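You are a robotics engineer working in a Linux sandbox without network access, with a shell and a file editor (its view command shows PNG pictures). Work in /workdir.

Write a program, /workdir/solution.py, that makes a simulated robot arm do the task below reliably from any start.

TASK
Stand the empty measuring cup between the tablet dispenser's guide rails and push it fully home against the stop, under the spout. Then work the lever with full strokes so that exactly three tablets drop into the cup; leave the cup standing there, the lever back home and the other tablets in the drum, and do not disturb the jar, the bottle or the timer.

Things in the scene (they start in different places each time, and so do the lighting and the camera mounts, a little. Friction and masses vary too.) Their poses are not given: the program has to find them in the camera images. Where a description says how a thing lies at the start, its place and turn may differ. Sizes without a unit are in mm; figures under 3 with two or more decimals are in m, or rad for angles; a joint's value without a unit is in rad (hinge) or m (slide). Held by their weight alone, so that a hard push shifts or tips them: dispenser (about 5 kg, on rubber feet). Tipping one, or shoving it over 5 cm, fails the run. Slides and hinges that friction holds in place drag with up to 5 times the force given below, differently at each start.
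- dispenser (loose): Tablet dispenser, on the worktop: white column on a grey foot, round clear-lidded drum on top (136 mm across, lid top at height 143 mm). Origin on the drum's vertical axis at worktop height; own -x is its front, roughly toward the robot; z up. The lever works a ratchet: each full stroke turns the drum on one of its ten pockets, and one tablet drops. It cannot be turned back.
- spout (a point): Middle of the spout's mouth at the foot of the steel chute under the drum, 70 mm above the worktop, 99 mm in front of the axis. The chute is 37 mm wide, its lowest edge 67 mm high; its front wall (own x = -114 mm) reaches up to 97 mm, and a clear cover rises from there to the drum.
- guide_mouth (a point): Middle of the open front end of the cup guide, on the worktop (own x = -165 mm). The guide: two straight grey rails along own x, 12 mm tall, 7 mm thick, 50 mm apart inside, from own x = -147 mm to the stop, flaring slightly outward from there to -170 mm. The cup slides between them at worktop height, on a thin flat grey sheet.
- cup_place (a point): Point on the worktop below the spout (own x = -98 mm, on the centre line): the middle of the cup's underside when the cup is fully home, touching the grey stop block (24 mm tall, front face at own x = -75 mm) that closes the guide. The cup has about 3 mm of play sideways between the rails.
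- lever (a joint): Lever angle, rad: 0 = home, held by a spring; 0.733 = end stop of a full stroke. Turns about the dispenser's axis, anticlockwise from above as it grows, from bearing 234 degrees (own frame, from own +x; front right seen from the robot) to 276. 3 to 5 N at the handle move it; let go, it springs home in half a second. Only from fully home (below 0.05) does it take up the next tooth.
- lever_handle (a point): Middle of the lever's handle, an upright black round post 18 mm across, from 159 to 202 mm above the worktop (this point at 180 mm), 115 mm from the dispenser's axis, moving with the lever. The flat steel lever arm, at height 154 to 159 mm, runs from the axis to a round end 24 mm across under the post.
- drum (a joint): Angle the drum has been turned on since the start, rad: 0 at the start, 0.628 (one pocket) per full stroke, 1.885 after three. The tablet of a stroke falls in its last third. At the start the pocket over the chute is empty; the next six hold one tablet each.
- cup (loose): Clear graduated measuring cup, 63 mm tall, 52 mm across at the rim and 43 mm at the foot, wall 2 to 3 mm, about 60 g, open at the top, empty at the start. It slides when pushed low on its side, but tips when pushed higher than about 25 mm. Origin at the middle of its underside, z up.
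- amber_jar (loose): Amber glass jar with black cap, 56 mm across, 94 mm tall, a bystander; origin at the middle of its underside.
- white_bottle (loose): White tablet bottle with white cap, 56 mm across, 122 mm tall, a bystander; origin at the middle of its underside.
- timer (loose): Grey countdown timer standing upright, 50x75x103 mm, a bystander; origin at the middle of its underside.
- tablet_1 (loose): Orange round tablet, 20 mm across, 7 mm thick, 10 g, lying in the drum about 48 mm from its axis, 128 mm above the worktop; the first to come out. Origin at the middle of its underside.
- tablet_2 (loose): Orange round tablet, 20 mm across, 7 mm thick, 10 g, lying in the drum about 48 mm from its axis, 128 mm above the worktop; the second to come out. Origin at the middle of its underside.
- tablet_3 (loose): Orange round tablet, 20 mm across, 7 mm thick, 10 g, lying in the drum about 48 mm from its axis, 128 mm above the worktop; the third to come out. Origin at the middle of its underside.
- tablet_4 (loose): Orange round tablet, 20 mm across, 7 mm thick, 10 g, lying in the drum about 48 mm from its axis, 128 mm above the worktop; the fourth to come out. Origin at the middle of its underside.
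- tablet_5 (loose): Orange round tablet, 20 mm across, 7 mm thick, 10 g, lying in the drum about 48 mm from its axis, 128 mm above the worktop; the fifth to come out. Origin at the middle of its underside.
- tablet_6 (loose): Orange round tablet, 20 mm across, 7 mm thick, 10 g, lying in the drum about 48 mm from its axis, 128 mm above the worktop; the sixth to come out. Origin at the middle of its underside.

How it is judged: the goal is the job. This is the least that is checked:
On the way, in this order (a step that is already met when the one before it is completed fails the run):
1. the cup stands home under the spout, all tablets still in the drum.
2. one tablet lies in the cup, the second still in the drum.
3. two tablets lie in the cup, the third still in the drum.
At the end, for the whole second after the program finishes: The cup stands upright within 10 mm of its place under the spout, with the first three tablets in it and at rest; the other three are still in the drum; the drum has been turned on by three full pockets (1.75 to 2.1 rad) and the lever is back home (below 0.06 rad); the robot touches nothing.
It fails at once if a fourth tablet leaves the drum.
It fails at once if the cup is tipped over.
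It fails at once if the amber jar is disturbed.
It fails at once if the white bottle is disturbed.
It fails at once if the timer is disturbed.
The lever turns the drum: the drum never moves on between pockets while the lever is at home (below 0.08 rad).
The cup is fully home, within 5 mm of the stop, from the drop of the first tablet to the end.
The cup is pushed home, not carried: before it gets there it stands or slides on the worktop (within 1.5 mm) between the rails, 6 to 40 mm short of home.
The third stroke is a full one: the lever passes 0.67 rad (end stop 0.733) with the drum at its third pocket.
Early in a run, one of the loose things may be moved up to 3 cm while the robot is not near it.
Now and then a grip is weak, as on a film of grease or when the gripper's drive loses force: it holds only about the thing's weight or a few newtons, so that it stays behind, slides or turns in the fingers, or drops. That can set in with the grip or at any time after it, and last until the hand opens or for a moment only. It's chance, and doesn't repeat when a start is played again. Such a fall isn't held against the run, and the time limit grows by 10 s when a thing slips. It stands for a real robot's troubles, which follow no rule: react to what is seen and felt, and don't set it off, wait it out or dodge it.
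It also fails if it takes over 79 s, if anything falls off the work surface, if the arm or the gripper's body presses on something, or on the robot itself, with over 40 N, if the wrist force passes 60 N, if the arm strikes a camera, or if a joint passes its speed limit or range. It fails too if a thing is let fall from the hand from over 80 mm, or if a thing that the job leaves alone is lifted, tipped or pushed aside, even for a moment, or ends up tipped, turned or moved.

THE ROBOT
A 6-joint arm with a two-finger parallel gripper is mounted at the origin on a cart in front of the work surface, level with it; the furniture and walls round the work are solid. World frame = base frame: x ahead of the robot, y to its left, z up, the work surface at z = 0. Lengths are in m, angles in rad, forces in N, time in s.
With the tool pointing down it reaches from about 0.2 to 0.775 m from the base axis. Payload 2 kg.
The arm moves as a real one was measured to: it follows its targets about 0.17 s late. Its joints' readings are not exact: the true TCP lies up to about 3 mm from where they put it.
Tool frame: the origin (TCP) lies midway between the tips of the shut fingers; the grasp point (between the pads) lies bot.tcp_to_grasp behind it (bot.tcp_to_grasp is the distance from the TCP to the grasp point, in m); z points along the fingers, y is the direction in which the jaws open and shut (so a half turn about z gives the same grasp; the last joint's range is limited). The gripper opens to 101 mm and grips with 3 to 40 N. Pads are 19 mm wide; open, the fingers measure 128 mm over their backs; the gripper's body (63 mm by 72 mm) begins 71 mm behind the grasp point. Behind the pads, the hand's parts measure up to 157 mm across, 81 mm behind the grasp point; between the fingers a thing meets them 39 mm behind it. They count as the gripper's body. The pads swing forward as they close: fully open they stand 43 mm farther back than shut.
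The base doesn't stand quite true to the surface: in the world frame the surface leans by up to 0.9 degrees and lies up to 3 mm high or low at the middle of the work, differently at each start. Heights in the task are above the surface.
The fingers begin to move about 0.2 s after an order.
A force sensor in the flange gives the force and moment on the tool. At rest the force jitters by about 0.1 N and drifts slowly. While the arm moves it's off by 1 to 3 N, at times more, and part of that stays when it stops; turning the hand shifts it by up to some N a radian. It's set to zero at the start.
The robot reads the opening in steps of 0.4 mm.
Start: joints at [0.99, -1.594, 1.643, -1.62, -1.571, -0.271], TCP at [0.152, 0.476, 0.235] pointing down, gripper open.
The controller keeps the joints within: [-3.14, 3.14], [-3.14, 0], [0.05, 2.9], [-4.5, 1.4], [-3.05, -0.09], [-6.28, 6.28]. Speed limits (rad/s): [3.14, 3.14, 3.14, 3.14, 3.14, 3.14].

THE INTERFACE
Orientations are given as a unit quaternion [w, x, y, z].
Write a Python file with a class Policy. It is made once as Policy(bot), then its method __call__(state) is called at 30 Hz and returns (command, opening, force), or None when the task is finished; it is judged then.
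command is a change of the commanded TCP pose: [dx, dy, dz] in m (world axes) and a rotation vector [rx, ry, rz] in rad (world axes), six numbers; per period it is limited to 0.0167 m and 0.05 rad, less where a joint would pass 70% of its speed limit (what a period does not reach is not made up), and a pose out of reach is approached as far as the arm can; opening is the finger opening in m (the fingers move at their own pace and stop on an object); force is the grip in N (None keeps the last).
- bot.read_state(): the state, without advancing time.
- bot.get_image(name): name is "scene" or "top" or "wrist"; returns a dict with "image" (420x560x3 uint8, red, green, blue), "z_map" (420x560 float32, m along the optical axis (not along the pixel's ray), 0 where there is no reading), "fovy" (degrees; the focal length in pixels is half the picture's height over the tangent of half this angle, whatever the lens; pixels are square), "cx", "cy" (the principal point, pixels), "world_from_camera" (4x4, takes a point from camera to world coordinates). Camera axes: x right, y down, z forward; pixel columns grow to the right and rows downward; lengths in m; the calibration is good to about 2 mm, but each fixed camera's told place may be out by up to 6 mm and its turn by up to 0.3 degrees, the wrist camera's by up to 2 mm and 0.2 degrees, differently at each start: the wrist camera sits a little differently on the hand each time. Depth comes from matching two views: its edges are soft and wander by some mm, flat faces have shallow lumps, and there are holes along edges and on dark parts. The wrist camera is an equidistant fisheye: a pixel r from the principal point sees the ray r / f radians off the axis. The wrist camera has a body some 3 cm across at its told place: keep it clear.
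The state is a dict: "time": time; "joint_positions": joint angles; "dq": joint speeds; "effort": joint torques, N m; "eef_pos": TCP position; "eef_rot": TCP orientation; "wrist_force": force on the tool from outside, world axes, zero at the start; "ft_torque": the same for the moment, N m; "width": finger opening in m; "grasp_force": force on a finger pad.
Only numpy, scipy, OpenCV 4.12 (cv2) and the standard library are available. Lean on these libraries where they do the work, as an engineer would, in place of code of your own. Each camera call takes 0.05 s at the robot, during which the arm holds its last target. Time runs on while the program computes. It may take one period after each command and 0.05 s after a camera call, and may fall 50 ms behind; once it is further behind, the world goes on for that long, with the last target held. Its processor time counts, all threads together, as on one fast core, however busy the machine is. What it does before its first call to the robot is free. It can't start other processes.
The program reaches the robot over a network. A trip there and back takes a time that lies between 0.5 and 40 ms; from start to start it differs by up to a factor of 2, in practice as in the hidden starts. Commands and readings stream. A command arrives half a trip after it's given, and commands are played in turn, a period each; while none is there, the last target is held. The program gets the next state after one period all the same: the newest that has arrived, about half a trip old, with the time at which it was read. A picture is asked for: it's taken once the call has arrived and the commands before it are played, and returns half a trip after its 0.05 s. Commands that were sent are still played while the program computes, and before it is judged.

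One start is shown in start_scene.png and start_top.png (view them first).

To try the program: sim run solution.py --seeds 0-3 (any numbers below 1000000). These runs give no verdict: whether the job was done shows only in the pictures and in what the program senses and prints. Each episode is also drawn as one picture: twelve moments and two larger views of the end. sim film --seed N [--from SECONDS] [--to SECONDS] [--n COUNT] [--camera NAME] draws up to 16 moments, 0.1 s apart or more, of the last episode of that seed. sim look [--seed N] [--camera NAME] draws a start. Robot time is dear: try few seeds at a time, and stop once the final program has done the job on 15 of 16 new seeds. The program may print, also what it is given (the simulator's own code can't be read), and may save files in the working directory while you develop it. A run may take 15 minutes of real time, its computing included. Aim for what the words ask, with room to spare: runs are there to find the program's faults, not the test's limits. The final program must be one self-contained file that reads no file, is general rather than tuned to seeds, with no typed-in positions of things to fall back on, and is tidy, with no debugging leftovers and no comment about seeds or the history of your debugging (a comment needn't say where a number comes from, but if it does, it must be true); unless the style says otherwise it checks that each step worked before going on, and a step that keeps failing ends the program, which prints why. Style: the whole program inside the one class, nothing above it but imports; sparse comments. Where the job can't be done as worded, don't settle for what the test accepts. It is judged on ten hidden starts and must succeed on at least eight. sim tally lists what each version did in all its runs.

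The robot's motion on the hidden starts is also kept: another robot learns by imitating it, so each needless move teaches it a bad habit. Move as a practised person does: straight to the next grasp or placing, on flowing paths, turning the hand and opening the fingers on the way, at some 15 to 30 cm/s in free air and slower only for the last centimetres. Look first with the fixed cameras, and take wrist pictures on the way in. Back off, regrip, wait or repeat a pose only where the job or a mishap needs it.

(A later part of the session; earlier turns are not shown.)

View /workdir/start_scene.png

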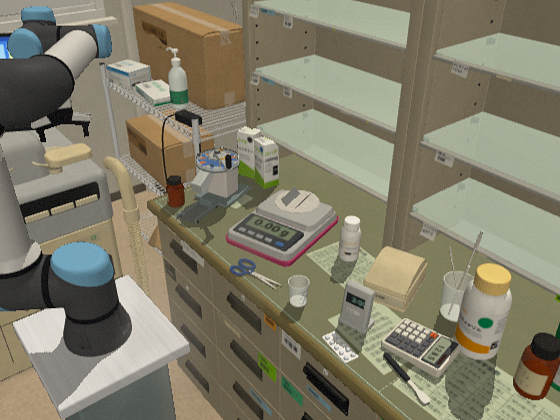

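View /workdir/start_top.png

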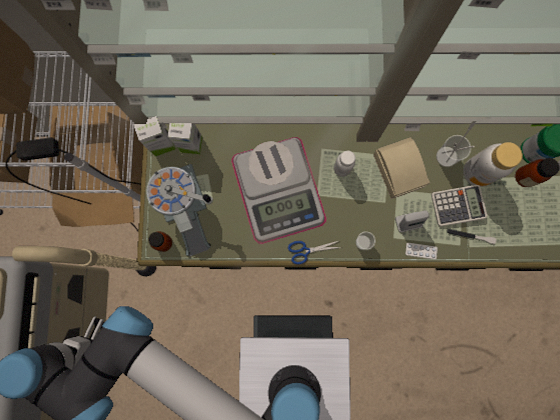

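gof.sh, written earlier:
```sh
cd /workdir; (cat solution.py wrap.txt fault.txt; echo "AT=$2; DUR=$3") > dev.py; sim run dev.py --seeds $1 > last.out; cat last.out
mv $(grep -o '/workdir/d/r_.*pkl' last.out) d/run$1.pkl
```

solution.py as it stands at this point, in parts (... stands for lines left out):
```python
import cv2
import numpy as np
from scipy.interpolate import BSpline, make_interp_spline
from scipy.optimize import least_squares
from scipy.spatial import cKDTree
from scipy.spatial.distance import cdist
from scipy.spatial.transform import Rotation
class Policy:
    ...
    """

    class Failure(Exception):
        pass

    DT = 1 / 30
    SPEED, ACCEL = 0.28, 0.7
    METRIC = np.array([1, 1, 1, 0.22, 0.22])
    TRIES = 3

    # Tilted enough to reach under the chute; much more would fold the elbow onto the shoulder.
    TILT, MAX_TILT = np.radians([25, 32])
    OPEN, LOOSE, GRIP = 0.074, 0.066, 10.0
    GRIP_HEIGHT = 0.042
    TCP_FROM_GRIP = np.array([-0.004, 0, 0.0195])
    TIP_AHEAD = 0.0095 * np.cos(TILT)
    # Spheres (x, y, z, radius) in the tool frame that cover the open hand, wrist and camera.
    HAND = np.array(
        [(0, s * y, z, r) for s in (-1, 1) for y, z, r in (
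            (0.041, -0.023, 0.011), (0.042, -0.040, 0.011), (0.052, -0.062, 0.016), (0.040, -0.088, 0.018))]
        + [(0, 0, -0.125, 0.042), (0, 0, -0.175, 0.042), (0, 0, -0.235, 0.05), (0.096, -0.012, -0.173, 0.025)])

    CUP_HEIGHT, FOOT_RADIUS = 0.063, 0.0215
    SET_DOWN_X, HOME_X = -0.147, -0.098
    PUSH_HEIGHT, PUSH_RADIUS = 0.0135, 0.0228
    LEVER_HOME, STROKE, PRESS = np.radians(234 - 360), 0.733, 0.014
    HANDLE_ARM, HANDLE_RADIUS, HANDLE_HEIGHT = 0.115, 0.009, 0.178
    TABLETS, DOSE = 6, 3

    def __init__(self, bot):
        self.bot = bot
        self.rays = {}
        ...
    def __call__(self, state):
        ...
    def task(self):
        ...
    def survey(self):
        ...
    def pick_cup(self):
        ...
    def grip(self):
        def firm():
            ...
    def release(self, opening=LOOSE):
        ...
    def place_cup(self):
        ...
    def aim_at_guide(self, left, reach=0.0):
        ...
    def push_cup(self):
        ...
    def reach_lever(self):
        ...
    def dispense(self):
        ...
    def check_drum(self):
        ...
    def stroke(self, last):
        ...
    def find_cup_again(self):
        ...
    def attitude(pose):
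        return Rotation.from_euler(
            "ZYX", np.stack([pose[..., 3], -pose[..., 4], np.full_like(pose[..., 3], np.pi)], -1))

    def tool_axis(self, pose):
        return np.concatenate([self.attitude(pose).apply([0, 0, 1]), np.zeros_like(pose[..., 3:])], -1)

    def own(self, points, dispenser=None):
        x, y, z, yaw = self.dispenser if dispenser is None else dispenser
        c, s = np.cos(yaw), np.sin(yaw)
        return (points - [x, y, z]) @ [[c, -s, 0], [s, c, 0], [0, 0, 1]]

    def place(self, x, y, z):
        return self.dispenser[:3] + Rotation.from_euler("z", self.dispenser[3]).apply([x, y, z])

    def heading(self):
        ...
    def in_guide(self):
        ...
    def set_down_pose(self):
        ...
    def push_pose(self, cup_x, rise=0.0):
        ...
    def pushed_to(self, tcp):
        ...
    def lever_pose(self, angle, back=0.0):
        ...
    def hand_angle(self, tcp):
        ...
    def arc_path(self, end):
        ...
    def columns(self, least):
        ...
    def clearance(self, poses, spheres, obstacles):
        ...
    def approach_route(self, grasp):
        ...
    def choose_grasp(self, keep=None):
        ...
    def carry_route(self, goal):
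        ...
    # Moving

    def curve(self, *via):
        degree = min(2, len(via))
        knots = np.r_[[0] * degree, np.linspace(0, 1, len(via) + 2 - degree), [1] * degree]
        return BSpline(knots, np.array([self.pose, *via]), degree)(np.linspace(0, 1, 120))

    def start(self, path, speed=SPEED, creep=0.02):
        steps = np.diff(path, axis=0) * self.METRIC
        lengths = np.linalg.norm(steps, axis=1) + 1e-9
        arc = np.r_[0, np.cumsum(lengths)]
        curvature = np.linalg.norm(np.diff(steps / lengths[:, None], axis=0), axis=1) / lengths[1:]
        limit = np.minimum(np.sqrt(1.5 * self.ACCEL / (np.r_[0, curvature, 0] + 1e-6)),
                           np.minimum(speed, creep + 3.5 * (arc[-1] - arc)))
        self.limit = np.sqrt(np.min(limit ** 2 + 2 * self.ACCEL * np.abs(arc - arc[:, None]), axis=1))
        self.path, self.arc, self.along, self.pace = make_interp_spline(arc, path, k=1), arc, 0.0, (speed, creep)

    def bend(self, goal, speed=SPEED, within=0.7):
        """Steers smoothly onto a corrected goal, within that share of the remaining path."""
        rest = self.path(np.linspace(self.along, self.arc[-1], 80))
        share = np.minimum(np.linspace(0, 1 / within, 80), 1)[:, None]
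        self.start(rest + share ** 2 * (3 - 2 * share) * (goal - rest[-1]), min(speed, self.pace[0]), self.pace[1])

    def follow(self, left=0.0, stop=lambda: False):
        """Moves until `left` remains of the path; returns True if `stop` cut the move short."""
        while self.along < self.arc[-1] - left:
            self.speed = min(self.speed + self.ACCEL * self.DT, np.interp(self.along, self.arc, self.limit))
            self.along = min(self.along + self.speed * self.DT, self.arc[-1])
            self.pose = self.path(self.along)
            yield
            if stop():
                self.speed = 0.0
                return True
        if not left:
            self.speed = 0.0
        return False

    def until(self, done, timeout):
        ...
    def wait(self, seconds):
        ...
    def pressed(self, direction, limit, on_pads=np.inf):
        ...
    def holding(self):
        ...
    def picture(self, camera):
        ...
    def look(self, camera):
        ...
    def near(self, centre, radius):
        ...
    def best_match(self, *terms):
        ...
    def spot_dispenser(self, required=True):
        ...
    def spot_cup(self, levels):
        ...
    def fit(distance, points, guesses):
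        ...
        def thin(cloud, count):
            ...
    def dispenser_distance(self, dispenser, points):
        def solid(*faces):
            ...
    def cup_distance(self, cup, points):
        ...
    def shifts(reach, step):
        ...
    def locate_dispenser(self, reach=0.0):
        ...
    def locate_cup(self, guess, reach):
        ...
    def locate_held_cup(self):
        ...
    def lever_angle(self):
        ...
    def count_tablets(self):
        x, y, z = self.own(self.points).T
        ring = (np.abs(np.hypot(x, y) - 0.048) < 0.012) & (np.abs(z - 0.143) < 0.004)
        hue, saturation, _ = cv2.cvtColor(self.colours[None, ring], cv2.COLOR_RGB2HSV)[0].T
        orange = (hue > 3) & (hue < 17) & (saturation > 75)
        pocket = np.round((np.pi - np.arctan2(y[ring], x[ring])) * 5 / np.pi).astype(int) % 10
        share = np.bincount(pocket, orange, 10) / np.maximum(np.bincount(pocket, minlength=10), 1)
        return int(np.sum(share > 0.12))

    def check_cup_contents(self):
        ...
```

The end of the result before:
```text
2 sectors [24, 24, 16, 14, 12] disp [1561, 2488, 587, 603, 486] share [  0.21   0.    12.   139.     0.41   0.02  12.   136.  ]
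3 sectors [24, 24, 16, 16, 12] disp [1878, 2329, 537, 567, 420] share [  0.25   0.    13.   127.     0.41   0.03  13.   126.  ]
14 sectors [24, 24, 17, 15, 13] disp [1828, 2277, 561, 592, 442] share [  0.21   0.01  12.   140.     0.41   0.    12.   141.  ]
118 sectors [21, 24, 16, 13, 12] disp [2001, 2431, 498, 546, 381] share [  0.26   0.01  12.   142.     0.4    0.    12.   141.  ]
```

```bash
cd /workdir; sed -i 's/share > 0.12/share > 0.1/; s/0.733, 0.014/0.733, 0.016/' solution.py
cat > fault.txt <<'E'

_B2=Policy
class Policy(_B2):
    def pressed(s,d,limit,**k):
        if MODE==0 and limit==8 and not hasattr(s,'_p'):
            s._p=1; return lambda: s.pushed_to(s.pose[:3])>-0.118
        return super().pressed(d,limit,**k)
    def spot_cup(s,levels):
        if MODE==1 and len(levels)>1 and not hasattr(s,'_q'):
            s._q=1; return False
        return super().spot_cup(levels)
    def __call__(s,st):
        r=super().__call__(st)
        if r is None: return r
        ph=s._log[-1][3]
        if not hasattr(s,'_t0'):
            if MODE==0 and ph=='place_cup/aim_at_guide/follow' and s.arc[-1]-s.along<.045: s._t0=st['time']
            if MODE==1 and ph.startswith('place'): s._t0=st['time']
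        if hasattr(s,'_t0') and st['time']-s._t0<.4: return r[0],(0.06 if MODE==0 else .056),r[2]
        return r
E
sed -i 's/echo "AT=$2; DUR=$3"/echo "MODE=$2"/' gof.sh; bash gof.sh 16 0; bash gof.sh 17 1; python3 summ.py 16 17; python3 - <<'E'
import pickle
for sd in (16,17):
    log=pickle.load(open(f'/workdir/d/run{sd}.pkl','rb'))[0]; p=None; o=[]
    for l in log:
        n=l[3].split('/')[0]
        if n!=p: o.append('%s@%.1f'%(n,l[0]['time']))
        p=n
    print(o)
E
```

View /workdir/b.png

```text
seed 16: ran (26.34 s)
  peaks (forces smoothed over 0.04 s; joint_speed as a share of its limit): {'wrist_N': 7.92, 'joint_speed': 0.45}
  printed:
    Done at 24.9 s: the cup is home and three tablets are dispensed.
    LOG /workdir/d/r_1799219585884945952.pkl
seed 16 drawn, picture: /workdir/pics/film_66_16.png
1 run
seed 17: ran (34.82 s, 0.07 s of it while the program computed)
  peaks (forces smoothed over 0.04 s; joint_speed as a share of its limit): {'wrist_N': 8.02, 'joint_speed': 0.44}
  printed:
    Done at 33.4 s: the cup is home and three tablets are dispensed.
    LOG /workdir/d/r_1799219654832901907.pkl
seed 17 drawn, picture: /workdir/pics/film_67_17.png
1 run
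== seed 16 T 24.9
 grasp [ 429.9 -246.    27.8   16.3   25. ] [ 424.7 -252.7   25.7   16.3   25. ] ["('top', 0.07295114668976313)"]
 disp ['[565.5 300.7   5.1  16.3]', '[566.  297.6   5.1  14.1]'] ['[566.2 303.5   5.3  14.5]', '[565.9 303.1   6.1  14.5]', '[565.9 303.1   6.4  14.2]'] ['[564.3 303.7   6.1  14.6]']
 held ['(([-14.6,   0.8,  17.8]), 26.677', '(([-14.6,   0.5,  17.8]), 26.545', '(([-26.5,   2.9,  42.8]), 27.860']
 cup ['True,([-295.9, -492.3,   -2.1]))', 'True,([-295.1, -491.6,   -2. ]))', 'True,([-146.2,    0.7,    0. ]))', 'True,([-121.8,    1.2,   -0.3]))', 'True,([-121.7,    1.2,   -0.3]))', 'True,([-99.8,   1.6,  -0.3]))']
 lever [0.01, 0.441, 0.737, -0.001, 0.736, -0.002, 0.739, -0.005] ['6', '5', '4', '3']
== seed 17 T 33.4
 grasp [ 523.4 -192.    17.1   18.6   25. ] [ 527.6 -209.6   23.8   20.2   25. ] ["('top', 0.08187072771124586)", "('top', 0.08170863470796845)"]
 disp ['[563.  298.6  -5.5  18.6]', '[562.  301.5  -5.5  20.2]', '[562.  300.5  -5.5  19.1]'] ['[567.  298.9   0.4  19.1]', '[567.  297.6   1.2  18.5]', '[565.7 297.2   1.1  18.9]'] ['[565.7 297.2   1.1  18.9]']
 held ['(([-14.4,   0.7,  18. ]), 25.902', '(([-14.4,   0.5,  18. ]), 25.886']
 cup ['True,([-196.1, -455.5,    6.4]))', 'True,([-200.3, -471.2,    6.6]))', 'True,([-200.1, -471.4,    6.9]))', 'True,([-214.4, -468.2,    6.4]))', 'True,([-213.7, -467.6,    6.7]))', 'True,([-146.3,   -0.1,    0.4]))', 'True,([-119.5,   -0.6,   -0.1]))', 'True,([-99.9,  -0.6,  -0.1]))']
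 lever [-0.001, 0.464, 0.736, 0.006, 0.739, 0.009, 0.737, 0.002] ['6', '5', '4', '3']
['pick_cup@0.0', 'place_cup@5.1', 'push_cup@9.7', 'reach_lever@11.5', 'push_cup@11.8', 'reach_lever@13.9', 'dispense@15.5', '@24.9']
['pick_cup@0.0', 'place_cup@5.2', 'find_cup_again@6.0', 'pick_cup@11.2', 'place_cup@16.3', 'push_cup@19.8', 'reach_lever@22.5', 'dispense@24.1', '@33.4']
```

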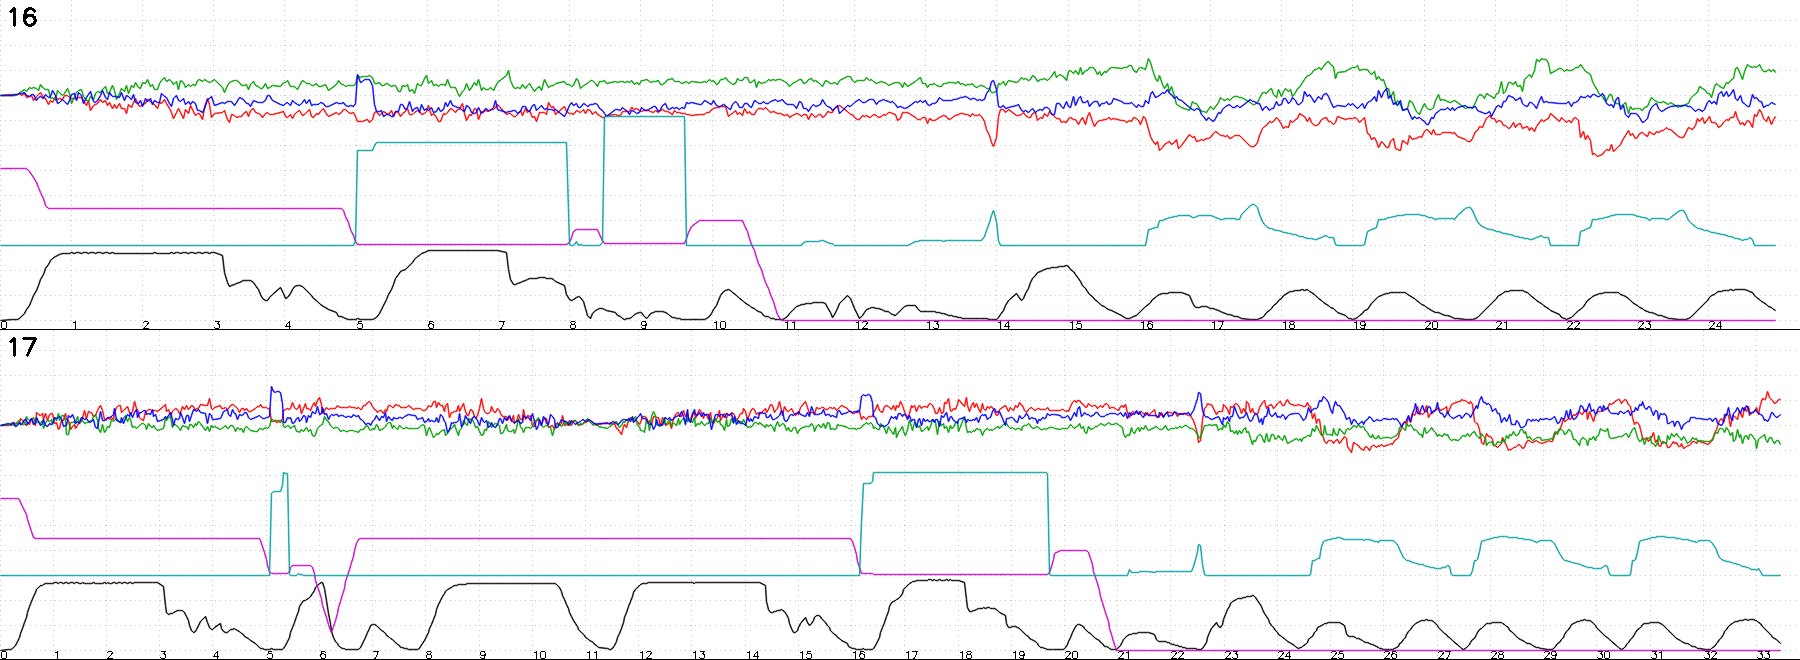

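```bash
cd /workdir; python3 - <<'E'
s=open('solution.py').read()
def rep(a,b):
    global s
    assert s.count(a)==1,a
    s=s.replace(a,b)
rep('METRIC = np.array([1, 1, 1, 0.22, 0.22])','METRIC = np.array([1, 1, 1, 0.22, 0.22])  # path length per unit of each pose coordinate')
rep('TCP_FROM_GRIP = np.array([-0.004, 0, 0.0195])','TCP_FROM_GRIP = np.array([-0.004, 0, 0.0195])  # puts the pads on the taper below the rim')
rep('TIP_AHEAD = 0.0095 * np.cos(TILT)',"TIP_AHEAD = 0.0095 * np.cos(TILT)  # from the TCP to the shut fingers' leading edge")
rep('''    def follow(self, left=0.0''','''    def follow(self, left=0.0''')
rep('''    def start(self, path, speed=SPEED, creep=0.02):
''','''    def start(self, path, speed=SPEED, creep=0.02):
        """Takes up a path, to be run slower in its bends and ended at the creep speed."""
''')
rep('''    def own(self, points, dispenser=None):
''','''    def own(self, points, dispenser=None):
        """Converts into the dispenser's own frame; `place` converts back."""
''')
open('solution.py','w').write(s)
E
sed -n 296,412p solution.py; awk 'length>120' solution.py; sim run solution.py --seeds 1000-1007
```

```text

    # Poses

    @staticmethod
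    def attitude(pose):
        return Rotation.from_euler(
            "ZYX", np.stack([pose[..., 3], -pose[..., 4], np.full_like(pose[..., 3], np.pi)], -1))

    def tool_axis(self, pose):
        return np.concatenate([self.attitude(pose).apply([0, 0, 1]), np.zeros_like(pose[..., 3:])], -1)

    def own(self, points, dispenser=None):
        """Converts into the dispenser's own frame; `place` converts back."""
        x, y, z, yaw = self.dispenser if dispenser is None else dispenser
        c, s = np.cos(yaw), np.sin(yaw)
        return (points - [x, y, z]) @ [[c, -s, 0], [s, c, 0], [0, 0, 1]]

    def place(self, x, y, z):
        return self.dispenser[:3] + Rotation.from_euler("z", self.dispenser[3]).apply([x, y, z])

    def heading(self):
        return self.place(1, 0, 0) - self.dispenser[:3]

    def in_guide(self):
        x, y, _ = self.own(self.cup)
        return -0.168 < x < self.HOME_X + 0.005 and abs(y) < 0.008

    def set_down_pose(self):
        pose = np.r_[self.place(self.SET_DOWN_X, 0, 0), self.dispenser[3], self.upright]
        pose[:3] -= self.attitude(pose).apply(self.held)
        return pose

    def push_pose(self, cup_x, rise=0.0):
        x = cup_x - self.PUSH_RADIUS - self.TIP_AHEAD
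        return np.r_[self.place(x, 0, self.PUSH_HEIGHT + rise), self.dispenser[3], self.TILT]

    def pushed_to(self, tcp):
        return self.own(tcp)[0] + self.TIP_AHEAD + self.PUSH_RADIUS

    def lever_pose(self, angle, back=0.0):
        """The shut fingertips against the handle, facing along its arc."""
        bearing = self.LEVER_HOME + angle
        offset = Rotation.from_euler("z", bearing).apply(
            [self.HANDLE_ARM, -self.HANDLE_RADIUS - self.TIP_AHEAD - back, self.HANDLE_HEIGHT])
        return np.r_[self.place(*offset), self.dispenser[3] + bearing + np.pi / 2, self.TILT]

    def hand_angle(self, tcp):
        x, y, _ = self.own(tcp)
        return np.arctan2(y, x) + np.arctan2(self.HANDLE_RADIUS + self.TIP_AHEAD, self.HANDLE_ARM) - self.LEVER_HOME

    def arc_path(self, end):
        angles = np.linspace(self.hand_angle(self.pose[:3]), end, 6)[1:]
        return make_interp_spline(np.arange(6), [self.pose, *map(self.lever_pose, angles)])(np.linspace(0, 5, 80))

    # Keeping clear

    def columns(self, least):
        """Points filling everything that stands on the worktop, but for the cup."""
        points = self.points[(self.points[:, 2] > self.floor + 0.012) & (self.points[:, 2] < 0.3)]
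        points = points[np.linalg.norm(points[:, :2] - self.cup[:2], axis=1) > 0.036]
        points = points[np.argsort(-points[:, 2])]
        _, first, count = np.unique(np.floor(points[:, :2] / 0.008) @ [1000, 1], return_index=True, return_counts=True)
        tops = points[first[count >= least]]
        filled = np.vstack([tops - [0, 0, drop] for drop in np.arange(0, 0.2, 0.015)])
        return filled[filled[:, 2] > self.floor]

    def clearance(self, poses, spheres, obstacles):
        """The least gap to the obstacles, up to 25 mm, for each row of poses."""
        flat = poses.reshape(-1, 5)
        centres = flat[:, None, :3] + spheres[:, :3] @ self.attitude(flat).as_matrix().transpose(0, 2, 1)
        low, high = centres.min((0, 1)) - 0.07, centres.max((0, 1)) + 0.07
        tree = cKDTree(obstacles[np.all((obstacles > low) & (obstacles < high), 1)], balanced_tree=False)
        gaps = [tree.query(centres[:, i], distance_upper_bound=r + 0.025)[0] - r for i, r in enumerate(spheres[:, 3])]
        return np.minimum(np.min(gaps, 0), 0.025).reshape(poses.shape[:2]).min(1)

    def approach_route(self, grasp):
        axis = self.tool_axis(grasp)
        routes = [self.curve(grasp - back * axis + [0, 0, up, 0, 0], grasp - 0.09 * axis, grasp - 0.02 * axis, grasp)
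                  for back, up in ((0.10, 0), (0.14, 0), (0.14, 0.05), (0.16, 0.10))]
        gaps = self.clearance(np.array(routes)[:, ::2], self.HAND, self.obstacles)
        return routes[np.argmax(gaps > gaps.max() - 0.004)]

    def choose_grasp(self, keep=None):
        usual = np.array([self.dispenser[3], self.TILT]) if keep is None else keep[3:]
        yaws = self.dispenser[3] + np.radians(np.arange(-130, 61, 10))
        angles = np.array([usual] + [(yaw, tilt) for tilt in (self.TILT, self.TILT / 2) for yaw in yaws])
        poses = np.c_[np.tile(self.cup + [0, 0, self.GRIP_HEIGHT], (len(angles), 1)), angles]
        poses[:, :3] += self.attitude(poses).apply(self.TCP_FROM_GRIP)
        axes = self.tool_axis(poses)
        ways_in = poses[:, None] - np.array([0, 0.03, 0.06, 0.09])[:, None] * axes[:, None]
        gaps = self.clearance(ways_in, self.HAND, self.obstacles)
        best = np.argmax(np.minimum(gaps, 0.02) - np.abs(angles - usual) @ [0.004, 0.012])
        if gaps[best] < 0.002:
            raise self.Failure("there is no room to grasp the cup")
        return poses[best]

    def carry_route(self, goal):
        """The lowest and straightest way to the guide on which hand and cup keep clear."""
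        up = np.array([0, 0, 1.0, 0, 0])
        inside = [(0.014 * np.cos(a), 0.014 * np.sin(a), z) for a in np.arange(6) * np.pi / 3 for z in (0.011, 0.045)]
        cup = np.c_[self.held + self.attitude(self.pose).apply(inside, inverse=True), np.full(12, 0.011)]
        span = goal - self.pose
        span[2] = 0
        inward = -np.r_[self.pose[:2] / np.linalg.norm(self.pose[:2]), 0, 0, 0]
        over = goal - 0.012 * np.r_[self.heading(), 0, 0]
        routes = [self.curve(self.pose + 0.7 * height * up + 0.6 * swerve * inward,
                             self.pose + height * up + 0.15 * span + swerve * inward,
                             self.pose + height * up + 0.8 * span, over + 0.9 * height * up, goal + 0.02 * up, goal)
                  for height in (0.075, 0.09, 0.11, 0.15, 0.19) for swerve in (0, 0.04, 0.07)]
        off_guide = np.linalg.norm(self.obstacles[:, :2] - self.place(-0.11, 0, 0)[:2], axis=1) > 0.08
        gaps = self.clearance(np.array(routes)[:, 8::2], np.vstack([self.HAND, cup]), self.obstacles[off_guide])
        return routes[np.argmax(gaps >= min(gaps.max(), 0.015))]

    # Moving

    def curve(self, *via):
        degree = min(2, len(via))
seed 1000: ran (23.97 s)
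  peaks (forces smoothed over 0.04 s; joint_speed as a share of its limit): {'wrist_N': 7.52, 'joint_speed': 0.46}
  printed:
    Done at 22.6 s: the cup is home and three tablets are dispensed.
seed 1001: ran (23.73 s)
  peaks (forces smoothed over 0.04 s; joint_speed as a share of its limit): {'wrist_N': 9.19, 'joint_speed': 0.46}
  printed:
    Done at 22.4 s: the cup is home and three tablets are dispensed.
seed 1002: ran (23.81 s, 0.07 s of it while the program computed)
  peaks (forces smoothed over 0.04 s; joint_speed as a share of its limit): {'wrist_N': 8.4, 'joint_speed': 0.41}
  printed:
    Done at 22.4 s: the cup is home and three tablets are dispensed.
seed 1003: ran (23.97 s)
  peaks (forces smoothed over 0.04 s; joint_speed as a share of its limit): {'wrist_N': 8.32, 'joint_speed': 0.42}
  printed:
    Done at 22.6 s: the cup is home and three tablets are dispensed.
seed 1004: ran (23.76 s)
  peaks (forces smoothed over 0.04 s; joint_speed as a share of its limit): {'wrist_N': 10.67, 'joint_speed': 0.44}
  printed:
    Done at 22.4 s: the cup is home and three tablets are dispensed.
seed 1005: ran (23.62 s)
  peaks (forces smoothed over 0.04 s; joint_speed as a share of its limit): {'wrist_N': 8.6, 'joint_speed': 0.42}
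  printed:
    Done at 22.2 s: the cup is home and three tablets are dispensed.
seed 1006: ran (23.62 s)
  peaks (forces smoothed over 0.04 s; joint_speed as a share of its limit): {'wrist_N': 6.86, 'joint_speed': 0.45}
  printed:
    Done at 22.2 s: the cup is home and three tablets are dispensed.
seed 1007: ran (23.88 s)
  peaks (forces smoothed over 0.04 s; joint_speed as a share of its limit): {'wrist_N': 8.24, 'joint_speed': 0.45}
  printed:
    Done at 22.5 s: the cup is home and three tablets are dispensed.
seed 1000 drawn, picture: /workdir/pics/film_75_1000.png
seed 1001 drawn, picture: /workdir/pics/film_75_1001.png
seed 1002 drawn, picture: /workdir/pics/film_75_1002.png
seed 1003 drawn, picture: /workdir/pics/film_75_1003.png
seed 1004 drawn, picture: /workdir/pics/film_75_1004.png
seed 1005 drawn, picture: /workdir/pics/film_75_1005.png
seed 1006 drawn, picture: /workdir/pics/film_75_1006.png
seed 1007 drawn, picture: /workdir/pics/film_75_1007.png
8 run
```

```bash
cd /workdir; cat > ends.py <<'E'
import cv2,glob,sys,numpy as np
rows=[]
for sd in sys.argv[1:]:
    im=cv2.imread(sorted(glob.glob(f'pics/film_*_{sd}.png'))[-1])
    w=im[675+60:675+400,20:440]; t=cv2.resize(im[675+130:675+300,740:1080],None,fx=2,fy=2,interpolation=cv2.INTER_CUBIC)[:,:560]
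    a=np.hstack([w,t]); cv2.putText(a,sd,(5,25),0,.8,(0,255,255),2); rows.append(a)
cv2.imwrite('a.png',np.vstack([np.hstack(rows[i:i+2]) for i in range(0,len(rows),2)]))
E
python3 ends.py 1000 1001 1002 1003 1004 1005 1006 1007
```

View /workdir/a.png

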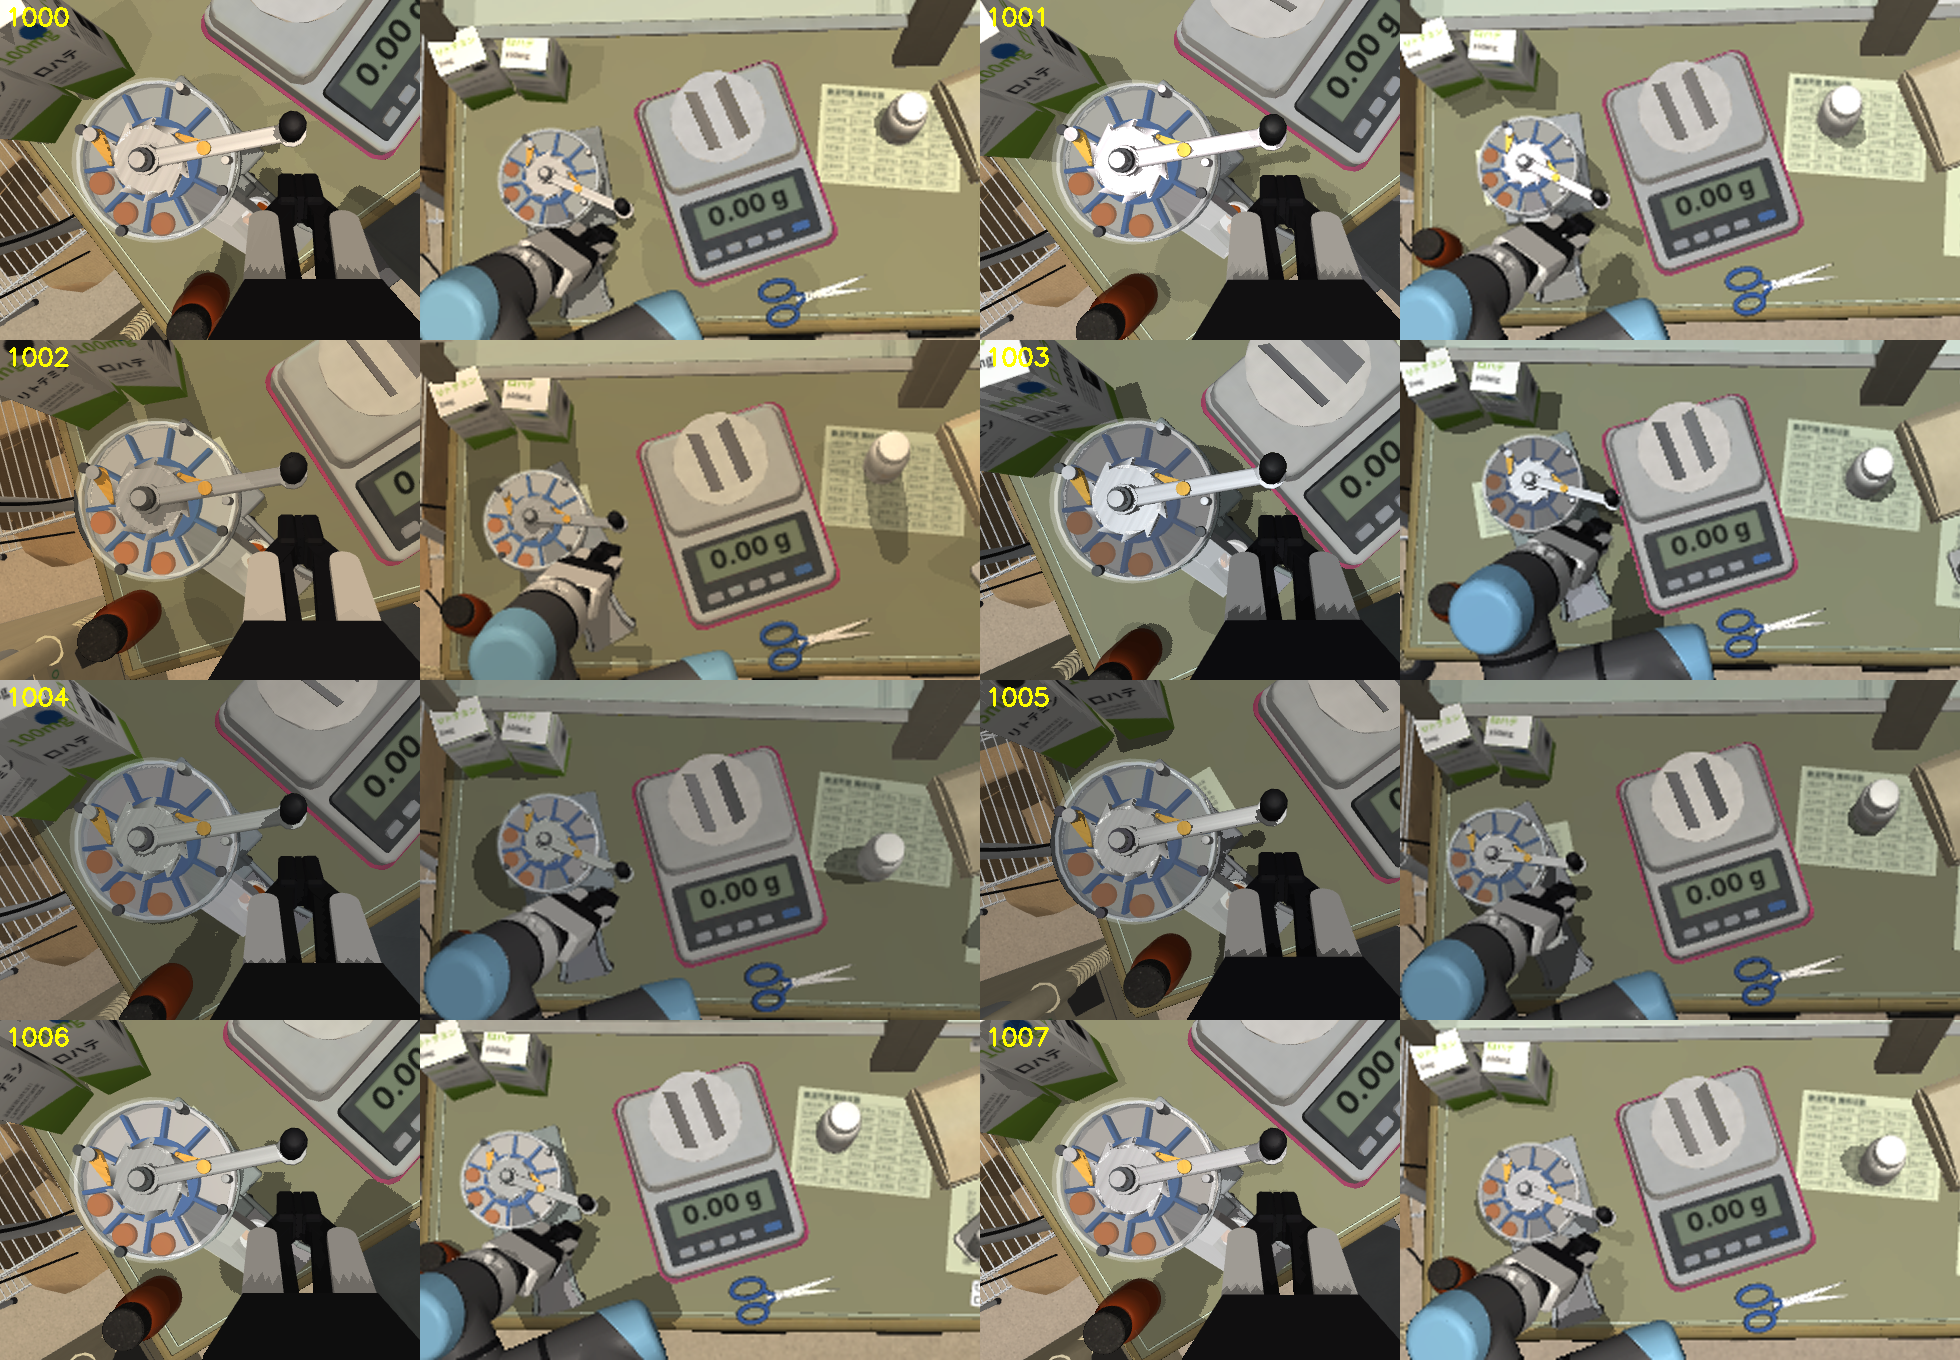

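```bash
cd /workdir; sim run solution.py --seeds 1008-1015 | grep -v -E "drawn|printed"; python3 ends.py 1008 1009 1010 1011 1012 1013 1014 1015; sim tally
```

View /workdir/a.png

```text
seed 1008: ran (24.96 s)
  peaks (forces smoothed over 0.04 s; joint_speed as a share of its limit): {'wrist_N': 7.83, 'joint_speed': 0.45}
    Done at 23.6 s: the cup is home and three tablets are dispensed.
seed 1009: ran (23.87 s)
  peaks (forces smoothed over 0.04 s; joint_speed as a share of its limit): {'wrist_N': 9.97, 'joint_speed': 0.43}
    Done at 22.5 s: the cup is home and three tablets are dispensed.
seed 1010: ran (24.57 s)
  peaks (forces smoothed over 0.04 s; joint_speed as a share of its limit): {'wrist_N': 6.15, 'joint_speed': 0.41}
    Done at 23.2 s: the cup is home and three tablets are dispensed.
seed 1011: ran (24.05 s)
  peaks (forces smoothed over 0.04 s; joint_speed as a share of its limit): {'wrist_N': 6.83, 'joint_speed': 0.46}
    Done at 22.7 s: the cup is home and three tablets are dispensed.
seed 1012: ran (24.76 s)
  peaks (forces smoothed over 0.04 s; joint_speed as a share of its limit): {'wrist_N': 8.82, 'joint_speed': 0.42}
    Done at 23.4 s: the cup is home and three tablets are dispensed.
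seed 1013: ran (23.73 s, 0.05 s of it while the program computed)
  peaks (forces smoothed over 0.04 s; joint_speed as a share of its limit): {'wrist_N': 9.24, 'joint_speed': 0.43}
    Done at 22.4 s: the cup is home and three tablets are dispensed.
seed 1014: ran (24.07 s)
  peaks (forces smoothed over 0.04 s; joint_speed as a share of its limit): {'wrist_N': 8.58, 'joint_speed': 0.41}
    Done at 22.7 s: the cup is home and three tablets are dispensed.
seed 1015: ran (23.38 s)
  peaks (forces smoothed over 0.04 s; joint_speed as a share of its limit): {'wrist_N': 8.68, 'joint_speed': 0.46}
    Done at 22.0 s: the cup is home and three tablets are dispensed.
8 run
versions 1-2: 41 runs
version 3, dev.py: 1 runs, on seeds 0; peak wrist force 1 N, highest fall 0 mm, largest shift of a thing to be left alone 0 mm
version 4, dev.py: 1 runs, on seeds 0; peak wrist force 11 N, highest fall 52 mm, largest shift of a thing to be left alone 0 mm
version 5, dev.py: 1 runs, on seeds 0; peak wrist force 10 N, highest fall 33 mm, largest shift of a thing to be left alone 0 mm
version 6, dev.py: 5 runs, on seeds 1-5; peak wrist force 39 N, highest fall 55 mm, largest shift of a thing to be left alone 0 mm
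version 7, dev.py: 6 runs, on seeds 6-11; peak wrist force 13 N, highest fall 48 mm, largest shift of a thing to be left alone 0 mm
version 8, dev.py: 1 runs, on seeds 12; peak wrist force 7 N, highest fall 47 mm, largest shift of a thing to be left alone 0 mm
version 9, dev.py: 1 runs, on seeds 13; peak wrist force 4 N, highest fall 50 mm, largest shift of a thing to be left alone 0 mm
version 10, dev.py: 4 runs, on seeds 14-15,109,118; peak wrist force 10 N, highest fall 48 mm, largest shift of a thing to be left alone 0 mm
version 11, dev.py: 4 runs, on seeds 2-3,14,118; peak wrist force 10 N, highest fall 60 mm, largest shift of a thing to be left alone 0 mm
version 12, dev.py: 1 runs, on seeds 16; peak wrist force 8 N, highest fall 42 mm, largest shift of a thing to be left alone 0 mm
version 13, dev.py: 1 runs, on seeds 17; peak wrist force 8 N, highest fall 58 mm, largest shift of a thing to be left alone 0 mm
version 14, solution.py as it stands: 16 runs, on seeds 1000-1015; peak wrist force 11 N, highest fall 60 mm, largest shift of a thing to be left alone 0 mm
```

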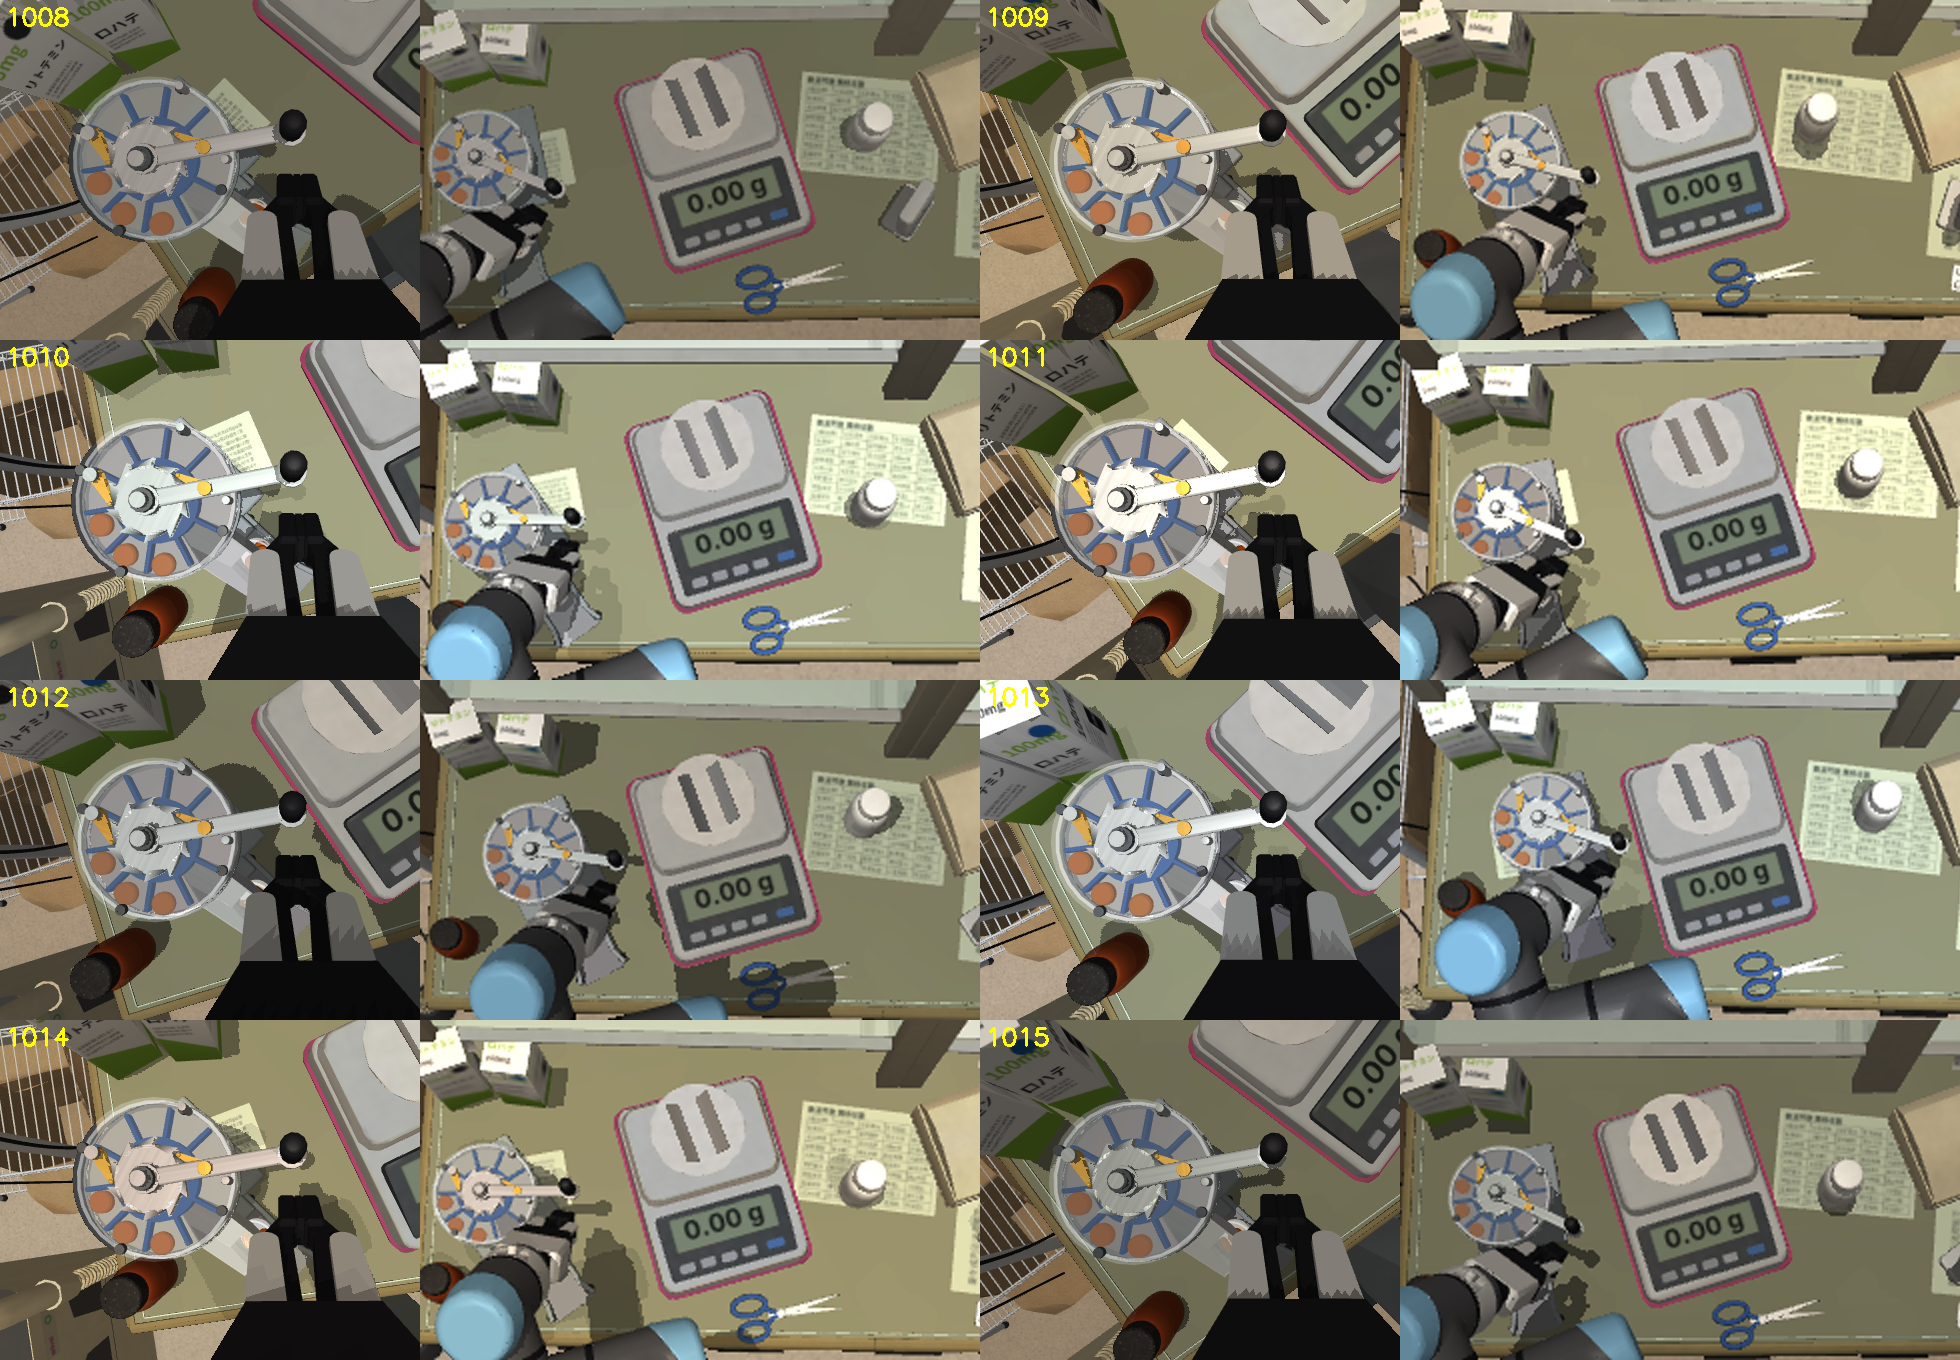

